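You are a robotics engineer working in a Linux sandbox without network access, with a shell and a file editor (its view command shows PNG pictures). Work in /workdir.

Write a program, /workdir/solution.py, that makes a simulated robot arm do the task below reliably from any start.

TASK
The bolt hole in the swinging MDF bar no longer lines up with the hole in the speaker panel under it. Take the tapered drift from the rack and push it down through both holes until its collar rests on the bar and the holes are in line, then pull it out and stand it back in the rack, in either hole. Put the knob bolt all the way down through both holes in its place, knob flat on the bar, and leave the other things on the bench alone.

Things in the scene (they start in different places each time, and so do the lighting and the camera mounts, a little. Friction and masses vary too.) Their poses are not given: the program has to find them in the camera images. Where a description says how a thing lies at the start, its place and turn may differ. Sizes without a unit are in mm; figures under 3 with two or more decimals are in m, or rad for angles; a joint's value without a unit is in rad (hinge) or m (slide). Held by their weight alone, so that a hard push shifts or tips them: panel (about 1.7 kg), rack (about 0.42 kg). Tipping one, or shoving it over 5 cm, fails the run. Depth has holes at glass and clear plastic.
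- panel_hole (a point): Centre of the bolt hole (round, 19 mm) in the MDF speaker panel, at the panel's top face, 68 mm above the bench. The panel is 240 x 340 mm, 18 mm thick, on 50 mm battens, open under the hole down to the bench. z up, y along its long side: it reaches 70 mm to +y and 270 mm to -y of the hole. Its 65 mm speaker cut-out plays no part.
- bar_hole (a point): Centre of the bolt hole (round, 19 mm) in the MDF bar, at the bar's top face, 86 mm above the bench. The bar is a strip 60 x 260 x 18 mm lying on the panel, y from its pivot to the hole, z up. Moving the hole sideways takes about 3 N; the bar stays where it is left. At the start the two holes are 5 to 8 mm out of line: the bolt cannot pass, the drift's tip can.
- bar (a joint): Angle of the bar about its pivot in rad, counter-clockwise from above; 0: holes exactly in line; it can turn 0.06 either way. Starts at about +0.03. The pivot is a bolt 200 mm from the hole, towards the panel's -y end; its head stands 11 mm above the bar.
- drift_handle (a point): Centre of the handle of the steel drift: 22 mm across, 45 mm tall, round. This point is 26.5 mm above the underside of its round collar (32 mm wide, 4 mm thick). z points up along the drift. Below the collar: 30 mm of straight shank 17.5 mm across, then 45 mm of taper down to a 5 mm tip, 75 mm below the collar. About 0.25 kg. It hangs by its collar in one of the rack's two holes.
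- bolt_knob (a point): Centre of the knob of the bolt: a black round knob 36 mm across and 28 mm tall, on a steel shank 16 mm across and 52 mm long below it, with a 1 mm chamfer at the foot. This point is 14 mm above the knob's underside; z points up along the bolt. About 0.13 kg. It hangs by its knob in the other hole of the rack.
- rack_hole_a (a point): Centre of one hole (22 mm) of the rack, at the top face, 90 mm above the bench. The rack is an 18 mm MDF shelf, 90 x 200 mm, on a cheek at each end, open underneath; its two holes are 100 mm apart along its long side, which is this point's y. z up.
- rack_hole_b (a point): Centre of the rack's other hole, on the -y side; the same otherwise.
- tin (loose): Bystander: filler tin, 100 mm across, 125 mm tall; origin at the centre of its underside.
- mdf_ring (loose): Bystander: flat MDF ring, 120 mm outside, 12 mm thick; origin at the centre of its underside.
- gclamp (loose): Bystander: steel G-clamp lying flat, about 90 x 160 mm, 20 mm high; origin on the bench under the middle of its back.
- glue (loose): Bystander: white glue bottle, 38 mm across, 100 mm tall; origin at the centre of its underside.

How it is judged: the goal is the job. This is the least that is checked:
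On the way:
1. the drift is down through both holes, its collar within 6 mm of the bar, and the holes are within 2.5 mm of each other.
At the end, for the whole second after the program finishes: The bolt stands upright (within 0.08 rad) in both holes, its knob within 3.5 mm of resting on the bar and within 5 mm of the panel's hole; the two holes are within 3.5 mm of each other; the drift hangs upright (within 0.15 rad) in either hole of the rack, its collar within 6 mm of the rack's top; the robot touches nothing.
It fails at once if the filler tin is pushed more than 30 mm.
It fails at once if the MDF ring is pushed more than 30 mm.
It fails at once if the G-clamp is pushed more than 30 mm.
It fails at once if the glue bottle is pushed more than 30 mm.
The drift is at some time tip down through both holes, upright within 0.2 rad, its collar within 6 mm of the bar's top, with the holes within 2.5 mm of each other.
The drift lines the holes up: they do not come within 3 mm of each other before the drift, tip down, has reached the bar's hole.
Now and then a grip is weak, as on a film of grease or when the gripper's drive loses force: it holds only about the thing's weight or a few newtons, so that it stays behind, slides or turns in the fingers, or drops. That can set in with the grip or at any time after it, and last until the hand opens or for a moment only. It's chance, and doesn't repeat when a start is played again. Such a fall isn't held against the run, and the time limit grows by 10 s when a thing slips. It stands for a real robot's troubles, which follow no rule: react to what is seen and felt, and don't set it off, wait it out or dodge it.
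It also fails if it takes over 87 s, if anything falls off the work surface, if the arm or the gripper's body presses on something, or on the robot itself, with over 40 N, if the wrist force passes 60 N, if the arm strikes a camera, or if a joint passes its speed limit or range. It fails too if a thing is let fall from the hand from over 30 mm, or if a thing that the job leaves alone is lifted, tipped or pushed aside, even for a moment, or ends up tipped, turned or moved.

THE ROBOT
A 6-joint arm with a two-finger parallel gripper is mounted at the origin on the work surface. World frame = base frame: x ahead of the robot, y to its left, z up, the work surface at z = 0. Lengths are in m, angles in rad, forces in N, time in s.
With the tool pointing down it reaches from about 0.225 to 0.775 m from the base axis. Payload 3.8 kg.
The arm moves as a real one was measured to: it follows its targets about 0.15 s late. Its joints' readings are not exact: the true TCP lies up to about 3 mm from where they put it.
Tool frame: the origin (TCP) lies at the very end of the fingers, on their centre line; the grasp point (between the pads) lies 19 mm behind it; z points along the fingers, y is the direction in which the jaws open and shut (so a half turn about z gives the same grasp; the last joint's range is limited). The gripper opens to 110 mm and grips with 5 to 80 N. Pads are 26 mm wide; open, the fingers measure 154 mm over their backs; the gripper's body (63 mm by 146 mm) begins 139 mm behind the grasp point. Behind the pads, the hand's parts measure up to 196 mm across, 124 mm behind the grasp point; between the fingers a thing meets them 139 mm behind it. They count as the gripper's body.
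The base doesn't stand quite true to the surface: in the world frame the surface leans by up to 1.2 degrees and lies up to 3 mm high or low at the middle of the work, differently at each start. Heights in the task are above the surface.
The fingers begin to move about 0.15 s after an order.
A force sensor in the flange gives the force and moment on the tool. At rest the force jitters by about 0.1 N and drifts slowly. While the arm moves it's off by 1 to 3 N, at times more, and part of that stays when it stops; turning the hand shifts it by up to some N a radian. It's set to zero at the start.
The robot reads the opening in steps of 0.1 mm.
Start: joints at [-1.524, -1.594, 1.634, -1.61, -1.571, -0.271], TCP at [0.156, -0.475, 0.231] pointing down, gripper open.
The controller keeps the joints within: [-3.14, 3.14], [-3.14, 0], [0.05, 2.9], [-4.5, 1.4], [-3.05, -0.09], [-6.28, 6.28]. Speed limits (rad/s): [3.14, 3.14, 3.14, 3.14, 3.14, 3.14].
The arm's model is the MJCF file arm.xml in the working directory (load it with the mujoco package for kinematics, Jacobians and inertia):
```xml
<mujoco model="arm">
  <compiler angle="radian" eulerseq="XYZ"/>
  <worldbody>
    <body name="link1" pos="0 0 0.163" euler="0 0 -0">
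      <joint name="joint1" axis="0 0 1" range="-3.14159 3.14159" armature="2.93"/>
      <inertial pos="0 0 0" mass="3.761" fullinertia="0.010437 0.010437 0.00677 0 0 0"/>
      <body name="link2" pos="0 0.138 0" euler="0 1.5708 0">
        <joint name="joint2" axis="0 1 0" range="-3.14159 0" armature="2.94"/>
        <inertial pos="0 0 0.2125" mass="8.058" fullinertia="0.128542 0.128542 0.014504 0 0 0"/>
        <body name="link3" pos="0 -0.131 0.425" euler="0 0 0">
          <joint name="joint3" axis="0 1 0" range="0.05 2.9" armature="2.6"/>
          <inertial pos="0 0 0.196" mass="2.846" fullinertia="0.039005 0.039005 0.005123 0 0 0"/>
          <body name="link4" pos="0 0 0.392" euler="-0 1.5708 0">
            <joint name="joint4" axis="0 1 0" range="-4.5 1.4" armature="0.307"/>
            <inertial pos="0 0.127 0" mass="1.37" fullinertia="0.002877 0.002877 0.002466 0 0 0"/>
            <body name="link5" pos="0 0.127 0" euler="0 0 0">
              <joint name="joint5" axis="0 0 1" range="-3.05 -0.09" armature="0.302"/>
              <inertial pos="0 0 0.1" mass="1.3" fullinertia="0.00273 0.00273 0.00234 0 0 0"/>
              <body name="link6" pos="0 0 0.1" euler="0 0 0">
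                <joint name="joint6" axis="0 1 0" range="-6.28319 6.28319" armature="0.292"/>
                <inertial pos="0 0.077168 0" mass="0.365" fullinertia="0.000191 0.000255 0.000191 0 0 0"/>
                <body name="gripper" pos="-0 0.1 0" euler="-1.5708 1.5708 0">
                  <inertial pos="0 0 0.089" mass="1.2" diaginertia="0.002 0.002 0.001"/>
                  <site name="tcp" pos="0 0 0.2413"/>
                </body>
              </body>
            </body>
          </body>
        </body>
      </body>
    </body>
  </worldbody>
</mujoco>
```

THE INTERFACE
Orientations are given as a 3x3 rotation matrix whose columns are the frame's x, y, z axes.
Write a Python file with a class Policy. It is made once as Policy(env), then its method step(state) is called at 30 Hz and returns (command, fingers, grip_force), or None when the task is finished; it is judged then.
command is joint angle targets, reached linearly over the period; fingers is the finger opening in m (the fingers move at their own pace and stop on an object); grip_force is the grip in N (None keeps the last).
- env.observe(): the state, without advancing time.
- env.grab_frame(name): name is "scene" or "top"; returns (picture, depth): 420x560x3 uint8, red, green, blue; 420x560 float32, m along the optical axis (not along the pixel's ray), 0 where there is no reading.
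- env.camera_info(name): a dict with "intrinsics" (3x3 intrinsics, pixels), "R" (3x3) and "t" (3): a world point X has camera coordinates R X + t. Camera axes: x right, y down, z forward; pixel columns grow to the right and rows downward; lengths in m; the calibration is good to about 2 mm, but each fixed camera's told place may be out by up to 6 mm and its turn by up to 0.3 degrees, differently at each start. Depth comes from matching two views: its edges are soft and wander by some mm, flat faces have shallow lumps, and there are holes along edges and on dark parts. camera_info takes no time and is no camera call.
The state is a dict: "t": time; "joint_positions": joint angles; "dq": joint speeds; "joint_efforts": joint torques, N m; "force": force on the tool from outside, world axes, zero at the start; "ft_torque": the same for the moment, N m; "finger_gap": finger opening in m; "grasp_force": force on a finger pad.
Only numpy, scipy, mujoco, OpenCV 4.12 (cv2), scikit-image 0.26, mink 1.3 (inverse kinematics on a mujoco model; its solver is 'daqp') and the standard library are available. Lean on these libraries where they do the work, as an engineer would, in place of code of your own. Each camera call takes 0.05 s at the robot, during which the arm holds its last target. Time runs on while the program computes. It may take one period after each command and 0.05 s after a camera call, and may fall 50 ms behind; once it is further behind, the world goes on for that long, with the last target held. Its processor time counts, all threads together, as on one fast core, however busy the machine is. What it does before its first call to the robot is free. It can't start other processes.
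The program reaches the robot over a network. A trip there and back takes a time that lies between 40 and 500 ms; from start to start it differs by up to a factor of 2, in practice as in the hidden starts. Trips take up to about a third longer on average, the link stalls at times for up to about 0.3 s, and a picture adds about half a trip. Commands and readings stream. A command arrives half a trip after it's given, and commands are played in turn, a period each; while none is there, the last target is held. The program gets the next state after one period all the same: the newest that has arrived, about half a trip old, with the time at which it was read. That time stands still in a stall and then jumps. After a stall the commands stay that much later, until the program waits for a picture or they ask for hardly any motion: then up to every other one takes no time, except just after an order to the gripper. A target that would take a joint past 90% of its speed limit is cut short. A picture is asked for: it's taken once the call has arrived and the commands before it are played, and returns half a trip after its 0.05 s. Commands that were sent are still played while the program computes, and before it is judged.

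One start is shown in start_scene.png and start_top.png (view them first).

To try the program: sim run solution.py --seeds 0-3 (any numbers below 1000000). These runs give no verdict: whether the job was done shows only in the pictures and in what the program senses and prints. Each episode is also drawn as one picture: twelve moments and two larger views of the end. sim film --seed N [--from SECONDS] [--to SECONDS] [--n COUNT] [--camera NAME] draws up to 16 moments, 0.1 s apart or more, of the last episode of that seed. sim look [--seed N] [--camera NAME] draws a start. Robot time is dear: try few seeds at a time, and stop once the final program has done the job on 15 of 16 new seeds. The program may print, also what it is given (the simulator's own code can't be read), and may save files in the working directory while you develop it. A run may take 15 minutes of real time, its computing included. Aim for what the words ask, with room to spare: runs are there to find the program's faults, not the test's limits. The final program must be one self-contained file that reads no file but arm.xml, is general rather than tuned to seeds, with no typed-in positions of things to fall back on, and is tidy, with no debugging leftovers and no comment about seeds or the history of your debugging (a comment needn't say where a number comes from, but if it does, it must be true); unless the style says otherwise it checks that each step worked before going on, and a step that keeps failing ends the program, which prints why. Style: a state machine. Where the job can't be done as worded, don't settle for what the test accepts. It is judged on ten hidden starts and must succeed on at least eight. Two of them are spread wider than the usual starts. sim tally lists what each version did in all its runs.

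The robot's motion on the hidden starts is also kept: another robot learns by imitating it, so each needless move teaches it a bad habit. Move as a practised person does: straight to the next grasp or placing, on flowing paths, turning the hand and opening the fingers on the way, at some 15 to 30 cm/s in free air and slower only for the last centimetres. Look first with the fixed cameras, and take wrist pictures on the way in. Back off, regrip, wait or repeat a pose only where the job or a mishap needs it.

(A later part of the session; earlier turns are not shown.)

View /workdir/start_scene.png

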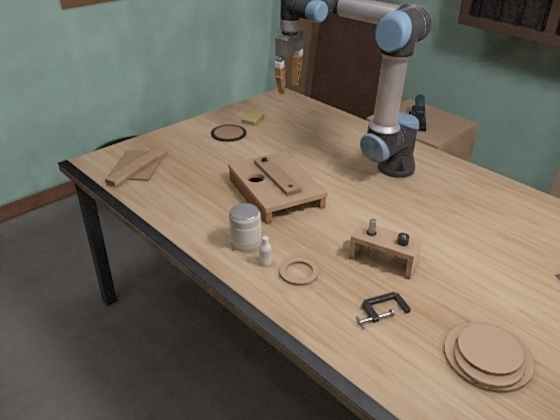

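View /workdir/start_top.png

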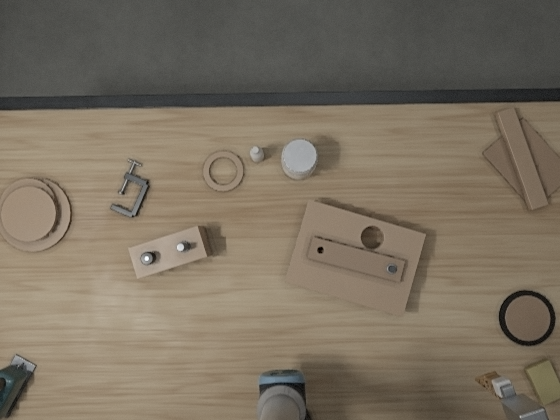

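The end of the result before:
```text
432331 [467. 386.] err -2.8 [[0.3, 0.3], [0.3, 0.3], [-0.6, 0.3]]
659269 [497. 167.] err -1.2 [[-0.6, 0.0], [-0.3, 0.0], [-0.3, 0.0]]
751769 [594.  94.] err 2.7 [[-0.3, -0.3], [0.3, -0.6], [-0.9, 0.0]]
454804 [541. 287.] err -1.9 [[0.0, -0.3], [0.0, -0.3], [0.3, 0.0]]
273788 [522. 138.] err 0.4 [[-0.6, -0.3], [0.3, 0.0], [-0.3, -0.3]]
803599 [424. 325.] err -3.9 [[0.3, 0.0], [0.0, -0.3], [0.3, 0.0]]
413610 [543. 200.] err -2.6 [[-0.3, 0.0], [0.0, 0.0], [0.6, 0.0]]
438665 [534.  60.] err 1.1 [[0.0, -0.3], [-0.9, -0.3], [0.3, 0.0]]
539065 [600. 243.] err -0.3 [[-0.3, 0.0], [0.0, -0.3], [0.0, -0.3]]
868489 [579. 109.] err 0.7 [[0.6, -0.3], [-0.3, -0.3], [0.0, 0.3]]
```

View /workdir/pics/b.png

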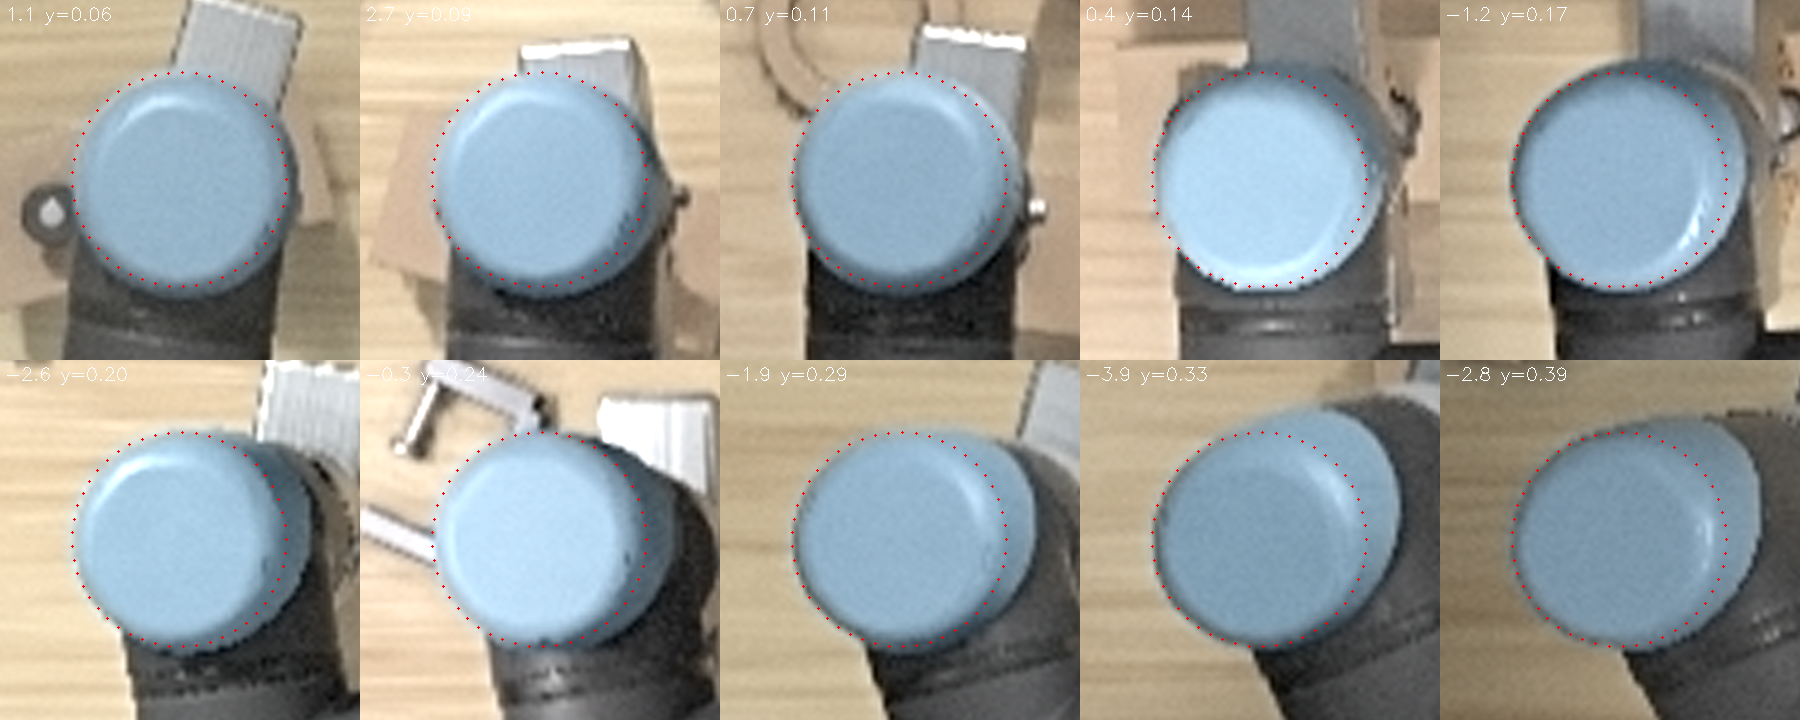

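```bash
cd /workdir; wc -l solution.py; awk 'length>110{print FILENAME": "FNR": "length}' solution.py; sed -n '1,/^class Policy/p' solution.py
```

```text
1178 solution.py
solution.py: 541: 111
solution.py: 872: 113
"""Line up the bar with the drift, rack the drift, and put the knob bolt in its place.

The task is a queue of jobs, each "this part into that hole", worked off by a state machine:

    survey -> reach -> grasp -> carry -> insert -> release -> reach ... -> withdraw

    carry    -> put_back   the grip fails while the part is still over the place it came from
    carry    -> inspect    the part may sit crooked in the fingers
    insert   -> carry      the next job is for the same part and the grip is sound
    reach    -> shift      a fallen part lies where it can't be stood up
    any      -> search     the part has left the hand, or was let go without being felt to seat

Planning is done in the bench frame: the top camera's world, levelled so that z is the height
above the bench. A hand pose is (x, y, z, yaw, tilt, roll): yaw is the bearing of the jaw axis and
tilt the lean about that axis. Lengths are in m, angles in rad, forces in N, times in s.
"""
from collections import deque
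from dataclasses import dataclass, field
from enum import Enum, auto
from functools import cache, cached_property

import cv2
import mink
import mujoco
import numpy as np
from scipy import optimize
from scipy.spatial.transform import Rotation

DT = 1 / 30
UP = np.array([0.0, 0.0, 1.0])

# The things on the bench.
PANEL_TOP, BAR_TOP, RACK_TOP = 0.068, 0.086, 0.090
PANEL_SIZE, RACK_SIZE = (0.240, 0.340), (0.090, 0.200)
PANEL_HOLE_Y, RACK_HOLE_Y = 0.100, 0.050    # from the board's centre
JOINT_RADIUS, RACK_RADIUS = 0.0095, 0.011
MISALIGNMENT = 0.0065                       # middle of the range at the start
BAR_DRAG = 4.0                              # a little more than it takes to swing the bar
SOFT_EDGE = 0.006                           # of a board's top face, lost in the depth picture
TALLEST = 0.19                              # whatever is seen above this is the robot

# The robot. The wrist's blue cap lies on the tool axis, where the top camera can see it.
CAP_FACE, CAP_RIM, CAP_RADIUS = 0.398, 0.395, 0.0357
POINTING_DOWN = np.array([[0.0, 1.0, 0.0], [1.0, 0.0, 0.0], [0.0, 0.0, -1.0]])
LOOKOUT = np.array([0.22, -0.31, 0.23])     # the hand here leaves the top camera a clear view
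INNER_REACH = 0.28                          # paths bow outward rather than pass nearer the base
JAW_ROOM = 0.026                            # opening beyond a part's width
SHIFT_OPENING = 0.044
FULL_GRIP = 70.0

# Motion.
SPEED, ACCELERATION = 0.28, 0.8
TURN_RADIUS = 0.2                           # travel that a radian of turning counts as
JOINT_STEP = 2.0 * DT
ARRIVAL_SPEED, TOUCH_SPEED = 0.14, 0.006
SWING_HEIGHT = 0.21                         # a leaning hand turns only above this
LAG_STEPS = 10                              # periods within which the arm should have followed

# Touch.
SEAT_FORCE, BUMP_FORCE = 7.0, 16.0
GIVE = 0.001                                # sideways speed per newton of sideways load
MAX_MISHAPS = 6                             # in one job


class Failure(Exception):
    """A step that cannot be completed; the message says why."""


class Outcome(Enum):
    """How lowering a part ended."""
    SEATED = auto()     # its head was felt to come down on the board
    BLOCKED = auto()    # its tip stands on something
    UNSURE = auto()     # the hand is all the way down but has felt nothing
    LOST = auto()       # it has left the fingers


@dataclass(eq=False)
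class Hole:
    centre: np.ndarray                      # at the top face
    radius: float
    swing: np.ndarray = field(default_factory=lambda: np.zeros(3))  # the bar's way into line


@dataclass(eq=False)
class Part:
    """A round peg with a head. Its seat is the centre of the head's underside."""
    name: str
    width: float                            # where it is gripped
    seat_radius: float
    head: float                             # height above the seat
    profile: tuple                          # the shank's (depths below the seat, radii there)
    lying: tuple                            # heights of its head's middle and its tip when it lies
    grip_height: float                      # of the fingertips above the seat
    overtravel: float                       # how far the fingers may slide down it when seating
    grip: float                             # light enough to slip before the wrist is overloaded
    rims: tuple                             # (image, height, radius, rise) of circles seen from above
    seat: np.ndarray = None
    axis: np.ndarray = None                 # from tip to head while it lies; None while it stands
    ends: np.ndarray = None                 # of as much as is seen of it while it lies
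    home: Hole = None

    @property
    def length(self):
        return self.profile[0][-1]

    @property
    def tip_radius(self):
        return self.profile[1][-1]

    @property
    def slide(self):
        """How far it can slide down before it leaves the fingers."""
        return self.head - self.grip_height

    def sticks_in(self, hole):
        """Whether it stands in the hole, however deep."""
        depth = hole.centre[2] + self.length - self.seat[2]
        return self.axis is None and apart(self.seat, hole.centre) < 0.022 and depth > 0.012

    def rests_in(self, hole):
        """Whether it stands in the hole with its head down."""
        return self.axis is None and np.linalg.norm(self.seat - hole.centre - hole.swing) < 0.008


def make_drift():
    return Part("drift", width=0.022, seat_radius=0.016, head=0.049,
                profile=((0.030, 0.075), (0.00875, 0.0025)), lying=(0.020, 0.0025),
                grip_height=0.010, overtravel=0.011, grip=25.0,
                rims=(("light", 0.002, 0.016, 0.6), ("warmth", 0.048, 0.011, 0.12)))


def make_bolt():
    return Part("bolt", width=0.036, seat_radius=0.018, head=0.028,
                profile=((0.051, 0.052), (0.008, 0.007)), lying=(0.018, 0.018),
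                grip_height=0.006, overtravel=0.004, grip=20.0,
                rims=(("light", 0.014, 0.0185, 0.5), ("light", 0.028, 0.007, -0.8)))


def unit(v):
    return v / np.linalg.norm(v)


def at_height(point, z):
    """A copy of a point or pose at another height."""
    moved = np.array(point, float)
    moved[2] = z
    return moved


def apart(a, b):
    """Horizontal distance."""
    return np.hypot(a[0] - b[0], a[1] - b[1])


def hand_axes(pose):
    return Rotation.from_euler("ZXY", pose[3:]).as_matrix() @ POINTING_DOWN


def nearest_yaw(yaw, reference):
    """The same grasp, turned by half turns to lie nearest the reference."""
    return yaw + np.pi * round((reference - yaw) / np.pi)


# ------------------------------------------------------------------------------------ seeing

class Camera:
    """A pinhole camera; a point X has camera coordinates R X + t."""

    def __init__(self, K, R, t):
        self.K, self.R, self.t = K, R, t
        self.centre = -R.T @ t
        self.unproject = R.T @ np.linalg.inv(K)

    @classmethod
    def from_info(cls, info):
        return cls(info["intrinsics"], info["R"], info["t"])

    def in_frame(self, axes, origin):
        return Camera(self.K, self.R @ axes, self.R @ origin + self.t)

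    def project(self, points):
        pixels = (points @ self.R.T + self.t) @ self.K.T
        return pixels[..., :2] / pixels[..., 2:]

    def lift(self, pixels, height):
        """Where the rays of these (column, row) pixels meet a level plane."""
        rays = np.c_[pixels, np.ones(len(pixels))] @ self.unproject.T
        return self.centre + rays * ((height - self.centre[2]) / rays[:, 2:])

    def cloud(self, depth):
        """The point seen at each pixel; NaN where there is no reading."""
        z = np.where(depth > 0, depth, np.float32("nan"))
        v, u = np.indices(depth.shape, np.float32, sparse=True)
        return cv2.transform(cv2.merge([u * z, v * z, z]), np.c_[self.unproject, self.centre])

    def sample(self, image, points):
        """The image's values at a 2-D array of points."""
        pixels = self.project(points).astype(np.float32)
        return cv2.remap(image, pixels, None, cv2.INTER_CUBIC, borderMode=cv2.BORDER_REPLICATE)


def fit_bench(cloud):
    """Axes and origin of the bench's surface, from the points within the arm's reach."""
    points = cloud[::3, ::3].reshape(-1, 3)
    reach = np.hypot(points[:, 0], points[:, 1])
    points = points[(reach > 0.2) & (reach < 0.85) & (np.abs(points[:, 2]) < 0.03)]
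    terms = np.c_[points[:, :2], np.ones(len(points))]
    keep = np.ones(len(points), bool)
    for tolerance in (0.012, 0.008, 0.006, 0.006):
        plane = np.linalg.lstsq(terms[keep], points[keep, 2], rcond=None)[0]
        keep = np.abs(terms @ plane - points[:, 2]) < tolerance
    normal = unit(np.array([-plane[0], -plane[1], 1.0]))
    y = unit(np.cross(normal, [1.0, 0.0, 0.0]))
    return np.c_[np.cross(y, normal), y, normal], plane[2] * UP


def fit_rectangle(rim, size):
    """Misfit, centre and long axis of a rectangle of known size laid on an outline."""
    centre, sides, degrees = cv2.minAreaRect(rim.astype(np.float32) * 1000)
    if np.abs(np.sort(sides) / 1000 - size).max() > 0.08:
        return np.inf, None, None

    def distances(x):
        c, s = np.cos(x[2]), np.sin(x[2])
        local = (rim - x[:2]) @ np.array([[s, c], [-c, s]])
        return (np.abs(local) + SOFT_EDGE - np.array(size) / 2 - x[3:]).max(axis=1)

    start = [*np.array(centre) / 1000, np.radians(degrees + 90 * (sides[1] > sides[0])), 0, 0]
    fit = optimize.least_squares(distances, start, loss="cauchy", f_scale=0.003, max_nfev=12)
    misfit = np.median(np.abs(fit.fun)) + np.abs(fit.x[3:]).mean()
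    return misfit, fit.x[:2], np.array([np.cos(fit.x[2]), np.sin(fit.x[2]), 0.0])


class View:
    """One picture, with its camera in the bench frame."""

    def __init__(self, camera, picture, depth):
        self.camera, self.depth = camera, depth
        self.rgb = picture.astype(np.float32) + 8

    @cached_property
    def cloud(self):
        return self.camera.cloud(self.depth)

    @cached_property
    def light(self):
        return np.log(cv2.cvtColor(self.rgb, cv2.COLOR_RGB2GRAY))

    @cached_property
    def warmth(self):
        """Red minus blue: high on wood, near zero on steel, negative on the wrist's cap."""
        return (self.rgb[..., 0] - self.rgb[..., 2]) / self.rgb.mean()

    @cached_property
    def tint(self):
        """Warmth for the local brightness, which a shadow hardly changes. Colour comes blurred."""
        return (self.rgb[..., 0] - self.rgb[..., 2]) / cv2.GaussianBlur(np.exp(self.light), (0, 0), 1.4)

    @cached_property
    def robot(self):
        """Mask of the robot, with a margin."""
        return cv2.dilate((self.cloud[..., 2] > TALLEST).astype(np.uint8), np.ones((21, 21))) > 0

    def disc(self, point, radius):
        """Mask of the pixels that show a level disc about a point."""
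        centre, edge = self.camera.project(np.array([point, point + [radius, 0, 0]]))
        mask = np.zeros(self.depth.shape, np.uint8)
        cv2.circle(mask, centre.round().astype(int), round(np.linalg.norm(edge - centre)), 1, -1)
        return mask > 0

    def covered_by(self, part):
        """Mask of a standing part, with a margin."""
        return self.disc(part.seat + part.head / 2 * UP, 0.031)

    def heights(self, mask):
        """The heights read within a mask."""
        z = self.cloud[..., 2][mask]
        return z[np.isfinite(z)]

    def find_board(self, size, height, name):
        """Centre and long axis of the level rectangle of this size and height."""
        level = (np.abs(self.cloud[..., 2] - height) < 0.010).astype(np.uint8)
        level = cv2.morphologyEx(cv2.medianBlur(level, 3), cv2.MORPH_OPEN, np.ones((5, 5)))
        outlines = cv2.findContours(level, cv2.RETR_EXTERNAL, cv2.CHAIN_APPROX_NONE)[0]
        fits = []
        for outline in (outline for outline in outlines if len(outline) > 100):
            hull = cv2.convexHull(outline)      # leave out where the outline strays into a cut-out
            rim = [p for p in outline[::2, 0] if cv2.pointPolygonTest(hull, p.astype(float), True) < 5]
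            fits.append(fit_rectangle(self.camera.lift(np.array(rim), height)[:, :2], size))
        misfit, centre, axis = min(fits, key=lambda fit: fit[0], default=(np.inf, None, None))
        if misfit > 0.010:
            raise Failure(f"the {name} is not to be seen")
        return np.r_[centre, height], axis

    def find_rims(self, guess, rims, arc=np.pi):
        """The point near `guess` under a stack of level circles, and how well they match (to 1).

        Each rim is (image, height, radius, rise): the image rises outward by about `rise` there.
        A spoke's vote is capped, so that a shadow or a glint can't outvote the rest. `arc` is the
        half angle used, about the direction away from the camera.
        """
        away = guess - self.camera.centre
        angles = np.arctan2(away[1], away[0]) + arc * np.linspace(-1, 1, 65)[1::2]
        spokes = np.c_[np.cos(angles), np.sin(angles), np.zeros(len(angles))]
        for reach, count in ((0.012, 17), (0.0018, 13)):
            steps = np.linspace(-reach, reach, count)
            centres = guess + np.dstack(np.meshgrid(steps, steps, [0.0])).reshape(-1, 3)
            scores = 0.0
            for image, height, radius, rise in rims:
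                outer, inner = (
                    self.camera.sample(getattr(self, image), centres[:, None] + height * UP + r * spokes)
                    for r in (radius + 0.001, radius - 0.001))
                scores = scores + np.tanh((outer - inner) / rise).mean(axis=1) / len(rims)
            guess = centres[scores.argmax()]
        return guess, scores.max()

    def find_bar_hole(self, guess):
        """A dark circle in the bar near `guess`, and its match; the raised pivot's is lowered."""
        hole, match = self.find_rims(at_height(guess, BAR_TOP), [("light", 0.0, JOINT_RADIUS, 0.6)])
        inside = self.heights(self.disc(hole, JOINT_RADIUS))
        raised = len(inside) > 0 and np.median(inside) > BAR_TOP + 0.004
        return hole, match / 2 if raised else match

    def find_cap(self, tcp):
        """How far the wrist's cap is seen from where it should be over an upright hand."""
        face = self.heights(self.disc(tcp + CAP_FACE * UP, 0.018)) - CAP_FACE
        face = face[np.abs(face - tcp[2]) < 0.02]
        if len(face) >= 100:
            seen, match = self.find_rims(at_height(tcp, np.median(face)),
                                         [("warmth", CAP_RIM, CAP_RADIUS, 0.6)], arc=1.4)
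            if match > 0.05:
                return seen - tcp
        raise Failure("the wrist is not to be seen")

    def erase(self, mask, sample):
        """Paint over a mask with the colour and height seen within `sample`."""
        for image in (self.tint, self.light, self.cloud[..., 2]):
            image[mask] = np.nanmedian(image[sample])

    def find_stray(self, bare, ignore):
        """Mask of a steel or black thing that covers what is wood in the view `bare`, or None."""
        valid = (bare.tint > 0.15) & ~(self.robot | bare.robot | ignore)
        grey = valid & (self.tint < 0.72 * bare.tint)
        dark = valid & (self.light < bare.light - 0.5) & (self.cloud[..., 2] > bare.cloud[..., 2] + 0.016)
        thing = cv2.morphologyEx((grey | dark).astype(np.uint8), cv2.MORPH_CLOSE, np.ones((3, 3)))
        count, labels, stats, centres = cv2.connectedComponentsWithStats(thing)
        reach = np.linalg.norm(self.camera.lift(centres, 0.0)[:, :2], axis=1)
        plausible = (reach > 0.25) & (reach < 0.85) & (stats[:, cv2.CC_STAT_AREA] < 600)
        votes = np.bincount(labels[grey], minlength=count) * plausible
        return labels == votes.argmax() if votes.max() >= 30 else None

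    def find_lean(self, before, part, pivot, above_seat, towards):
        """The angle at which a part hangs from a point of its axis; 0 unless it clearly leans.

        Its shank is darker than what the view `before` shows there. It can only lean in the
        horizontal direction `towards`, but may be seen to one side of where it is expected, as
        this camera's place is not known exactly.
        """
        darkness = np.maximum(before.light - self.light, -0.1)      # a glint is not an edge
        across = unit(np.cross(pivot - self.camera.centre, UP))
        depths = np.linspace(0.010, part.length - 0.004, 20)[:, None]
        radii = np.interp(depths, *part.profile)
        leans = np.linspace(-0.75, 0.75, 76)
        down = np.outer(np.sin(leans), towards) - np.outer(np.cos(leans), UP)
        scores = np.full(len(leans), -np.inf)
        for shift in np.linspace(-0.016, 0.016, 27):
            axis = pivot + shift * across + (above_seat + depths) * down[:, None]
            left, right = (np.tanh((self.camera.sample(darkness, axis + side * 0.55 * radii)
                                    - self.camera.sample(darkness, axis + side * (radii + 0.003))) / 0.15)
                           for side in (-across, across))
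            scores = np.maximum(scores, (np.minimum(left, right) + (left + right) / 2).mean(axis=1) / 2)
        clear = scores.max() > max(0.35, scores[np.abs(leans) < 0.04].max() + 0.03)
        return leans[scores > 0.93 * scores.max()].mean() if clear else 0.0


class Terrain:
    """A height map of the bench without the drift and the bolt."""
    CELL, EXTENT = 0.004, 1.0

    def __init__(self, view, parts):
        z = cv2.medianBlur(np.nan_to_num(view.cloud[..., 2]), 5)
        raised = (z > 0.008) & (view.depth > 0) & ~view.robot
        points = np.c_[view.cloud[raised][:, :2], z[raised]]
        for part in parts:
            points[apart(points.T, part.seat) < 0.032, 2] = RACK_TOP
        self.widened = {}
        self.map = np.zeros((round(2 * self.EXTENT / self.CELL) + 1,) * 2, np.float32)
        np.maximum.at(self.map, self.cells(points), points[:, 2])

    def cells(self, points):
        xy = np.clip(np.atleast_2d(points)[:, :2], -self.EXTENT, self.EXTENT)
        return tuple(((xy + self.EXTENT) / self.CELL).round().astype(int).T)

    def height(self, points, radius=0.0, parts=()):
        """The greatest height within about `radius` of each point, these parts included."""
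        side = 2 * round(radius / self.CELL) + 1
        if side not in self.widened:
            self.widened[side] = cv2.dilate(self.map, np.ones((side, side)))
        heights = self.widened[side][self.cells(points)]
        for part in parts:
            near = apart(np.atleast_2d(points).T, part.seat) < radius + part.seat_radius
            heights = np.where(near, np.maximum(heights, part.seat[2] + part.head), heights)
        return heights

    def support(self, point):
        """The height of the surface under a point: a known level if it is near one."""
        height = float(self.height(point)[0])
        level = min((0.0, PANEL_TOP, BAR_TOP, RACK_TOP), key=lambda z: abs(z - height))
        return level if abs(level - height) < 0.009 else height

    def open_spot(self, near):
        """The nearest place on the bench, at easy reach, with room all round."""
        x, y = np.mgrid[0.3:0.65:0.02, -0.6:0.6:0.02].reshape(2, -1)
        spots = np.c_[x, y, np.zeros_like(x)][np.abs(np.hypot(x, y) - 0.48) < 0.15]
        for room in (0.10, 0.085, 0.07):
            free = spots[self.height(spots, room) < 0.010]
            if len(free):
                return free[apart(free.T, near).argmin()]
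        raise Failure("there is no room on the bench")


def locate_stray(view, mask, part, terrain):
    """Seat, axis and ends of a part that covers the mask; one that only leans counts as standing."""
    pixels, points = np.argwhere(mask)[:, ::-1], view.cloud[mask]
    read = np.isfinite(points[:, 2])
    if read.sum() < 15:
        raise Failure(f"the fallen {part.name} gives no depth")
    top = np.percentile(points[read, 2], 90)
    outline = view.camera.lift(pixels, top - part.width / 2)
    along = outline @ np.linalg.svd(outline - outline.mean(axis=0), full_matrices=False)[2][0]
    extent = np.ptp(along)
    share = (along - along.min()) / extent
    if top > 0.05 and extent < 2 * part.seat_radius + 0.32 * (part.head + part.length):
        crown = points[points[:, 2] > top - 0.006].mean(axis=0)
        return view.find_rims(at_height(crown, top - part.head), part.rims)[0], None, None

    bulk = np.nan_to_num(points[:, 2] - terrain.height(outline), nan=0.02).clip(0.005, 0.04)
    if np.average(share, weights=bulk) < 0.5:       # the head is the bulkier end
        share = 1 - share
    at_head, at_tip = (1 - share) * extent < part.head, share * extent < 0.012
    head_z, tip_z = terrain.support(outline[at_head].mean(axis=0)) + np.array(part.lying)
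    tip_down = terrain.support(outline[at_tip].mean(axis=0)) + part.tip_radius
    seen = np.percentile(points[at_head & read, 2], 70) - part.width / 2 if (at_head & read).any() else head_z
    if -0.025 < seen - head_z < 0.008:
        tip_z = max(tip_z, tip_down)
    else:                                           # propped up, with its tip on the ground
        head_z, tip_z = seen, tip_down
    middle = view.camera.lift(pixels[at_head], head_z).mean(axis=0)
    tip = view.camera.lift(pixels[at_tip], tip_z).mean(axis=0)
    pitch = np.arcsin(np.clip((head_z - tip_z) / (part.length + part.head / 2), -0.5, 0.95))
    axis = np.cos(pitch) * unit(at_height(middle - tip, 0.0)) + np.sin(pitch) * UP
    ends = np.vstack([view.camera.lift(pixels[[share.argmax()]], head_z),
                      view.camera.lift(pixels[[share.argmin()]], tip_z)])
    ends = middle + np.outer((ends - middle) @ axis, axis)
    return middle - axis * part.head / 2, axis, ends


# ------------------------------------------------------------------------------------ moving

class Kinematics:
    """The arm's model, placed in the bench frame."""

    def __init__(self):
        self.model = mujoco.MjModel.from_xml_path("arm.xml")
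        self.configuration = mink.Configuration(self.model)
        self.task = mink.FrameTask("tcp", "site", position_cost=1.0, orientation_cost=0.3)
        self.limits = [mink.ConfigurationLimit(self.model)]
        self.axes, self.origin = np.eye(3), np.zeros(3)     # of the bench, in the robot's frame

    def pose(self, joints):
        self.configuration.update(joints)
        tcp = self.configuration.data.site("tcp")
        turn = Rotation.from_matrix(self.axes.T @ tcp.xmat.reshape(3, 3) @ POINTING_DOWN.T)
        return np.r_[(tcp.xpos - self.origin) @ self.axes, turn.as_euler("ZXY")]

    def wrist(self, joints):
        """Centres of the three wrist housings."""
        self.configuration.update(joints)
        centres = [self.configuration.data.body(name).xpos for name in ("link4", "link5", "link6")]
        return (np.array(centres) - self.origin) @ self.axes

    def solve(self, joints, pose):
        """The joints for a pose close to that of the given joints."""
        self.configuration.update(joints)
        self.task.set_target(mink.SE3.from_rotation_and_translation(
            mink.SO3.from_matrix(self.axes @ hand_axes(pose)), self.axes @ pose[:3] + self.origin))
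        for _ in range(2):
            step = mink.solve_ik(self.configuration, [self.task], 1.0, "daqp", 1e-7, limits=self.limits)
            self.configuration.integrate_inplace(step, 1.0)
        return self.configuration.q

    def follow(self, joints, start, goal):
        """The joints after a move between two poses; None if the arm ends strained or short."""
        for pose in np.linspace(start, goal, 9)[1:]:
            joints = self.solve(joints, pose)
        margin = np.abs(joints[:, None] - self.model.jnt_range).min()
        arrived = np.linalg.norm(self.pose(joints)[:3] - goal[:3]) < 0.002
        unfolded = np.linalg.norm(self.wrist(joints)[1:, :2], axis=1).min() > 0.18
        return joints if arrived and unfolded and margin > 0.15 else None


def timed(path, end_speed=0.0):
    """Poses, one a period, along a finely sampled path that starts at rest."""
    scaled = path * [1, 1, 1, TURN_RADIUS, TURN_RADIUS, TURN_RADIUS]
    keep = np.r_[True, np.linalg.norm(np.diff(scaled, axis=0), axis=1) > 1e-7]
    path, steps = path[keep], np.diff(scaled[keep], axis=0)
    if len(path) < 3:
        return path[-1:]
    lengths = np.linalg.norm(steps, axis=1)
    bends = np.linalg.norm(np.diff(steps / lengths[:, None], axis=0), axis=1)
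    curvature = 2 * bends / (lengths[1:] + lengths[:-1]) + 1e-9
    squared = np.r_[0.0, np.minimum(SPEED ** 2, 2 * ACCELERATION / curvature), end_speed ** 2]
    gain = 2 * ACCELERATION * np.r_[0.0, lengths.cumsum()]
    squared = np.minimum(np.minimum.accumulate(squared - gain) + gain,
                         np.minimum.accumulate((squared + gain)[::-1])[::-1] - gain)
    speeds = np.sqrt(np.maximum(squared, 0.0))
    times = np.r_[0.0, (2 * lengths / (speeds[1:] + speeds[:-1])).cumsum()]
    ticks = np.linspace(0, times[-1], int(np.ceil(times[-1] / DT)) + 1)[1:]
    return np.column_stack([np.interp(ticks, times, column) for column in path.T])


def bezier(a, b, c, d):
    u = np.linspace(0, 1, 120)[:, None]
    return (1 - u) ** 3 * a + 3 * (1 - u) ** 2 * u * b + 3 * (1 - u) * u ** 2 * c + u ** 3 * d


def route(start, goal, floor):
    """A path straight up, over in one arch, and straight down, with the hand above floor(path).

    `floor(points, slack)` is the least height for the TCP, with obstacles widened by `slack`.
    An end that is already well above the floor needs no upright stretch.
    """
    ends = np.array([start, goal])
    clear = floor(ends, 0.02) + 0.004
    a, d = (at_height(end, max(end[2], z)) for end, z in zip(ends, clear))
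    b, c = (end + (other - end) * (0.3 if z_end > z + 0.04 else 0.0)
            for end, other, z_end, z in zip((a, d), (d, a), ends[:, 2], clear))
    plan = bezier(a, b, c, d)[:, :2]
    nearest = plan[np.linalg.norm(plan, axis=1).argmin()]
    bow = np.zeros((len(plan), 6))
    bow[:, :2] = np.outer(np.hanning(len(plan)), unit(nearest) * max(INNER_REACH - np.linalg.norm(nearest), 0))
    least = floor(plan + bow[:, :2], 0.0)
    for rise in np.arange(min(0.2 * apart(a, d), 0.045), 0.16, 0.015):
        b[2] = a[2] + rise if apart(a, b) == 0 else a[2]
        c[2] = d[2] + rise if apart(c, d) == 0 else d[2]
        arch = bezier(a, b, c, d) + bow
        if (arch[:, 2] >= least).all():
            break
    return np.vstack([np.linspace(start, a, 40), arch, np.linspace(d, goal, 40)])


@cache
def hand_outline(opening):
    """Points on the fingers and the gripper's body, in the tool frame."""
    fingers = [(x, side * (opening / 2 + back), -z)
               for z in np.arange(0.0, 0.145, 0.008) for x in (-0.013, 0.0, 0.013)
               for side in (-1, 1) for back in (0.0, min(0.004 + 0.35 * z, 0.024))]
    body = [(x, y, -z) for z in np.arange(0.135, 0.30, 0.02) for x in (-0.045, 0.0, 0.045)
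            for y in np.linspace(-0.105, 0.105, 11)]
    return np.array(fingers + body)


class Hand:
    """The commanded hand and what it senses. Its motions are generators that yield once a period."""

    def __init__(self, kinematics, state):
        self.kinematics = kinematics
        self.joints = np.array(state["joint_positions"])
        self.pose = kinematics.pose(self.joints)
        self.velocity = np.zeros(6)
        self.opening, self.grip = min(state["finger_gap"], 0.11), None
        self.zero = np.zeros(3)
        self.sense(state)

    def sense(self, state):
        self.actual = self.kinematics.pose(state["joint_positions"])[:3]
        self.force = state["force"] @ self.kinematics.axes
        self.gap, self.pad_force = state["finger_gap"], state["grasp_force"]

    @property
    def load(self):
        return self.force - self.zero

    def track_zero(self, share):
        """In free air, follow the force sensor's wandering zero."""
        if np.linalg.norm(self.load) < SEAT_FORCE:
            self.zero = self.zero + share * self.load

    def command(self, pose):
        """Go to a nearby pose: in one period, or in more if the joints need them."""
        goal = self.kinematics.solve(self.joints, pose)
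        periods = int(np.abs(goal - self.joints).max() / JOINT_STEP) + 1
        self.velocity, self.pose = (pose - self.pose) / (periods * DT), np.array(pose)
        for joints in np.linspace(self.joints, goal, periods + 1)[1:]:
            self.joints = joints
            yield

    def travel(self, poses, until=lambda: False):
        """Move through free air. Returns False, after braking, if `until` cut the move short."""
        for pose in poses:
            self.track_zero(0.1)
            if until():
                velocity = self.velocity
                for share in (0.7, 0.45, 0.25, 0.1, 0.0):
                    yield from self.command(self.pose + share * velocity * DT)
                return False
            yield from self.command(pose)
        return True

    def go_straight(self, goal):
        for pose in timed(np.linspace(self.pose, goal, 40)):
            yield from self.command(pose)

    def wait(self, until, timeout):
        """Stand still until a condition holds; returns whether it did."""
        self.velocity = np.zeros(6)
        for _ in range(round(timeout / DT)):
            if until():
                return True
            yield
        return False

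    def settle(self, tolerance):
        yield from self.wait(lambda: np.linalg.norm(self.actual - self.pose[:3]) < tolerance, 1.0)


# ------------------------------------------------------------------------------------ the task

class Policy:
```

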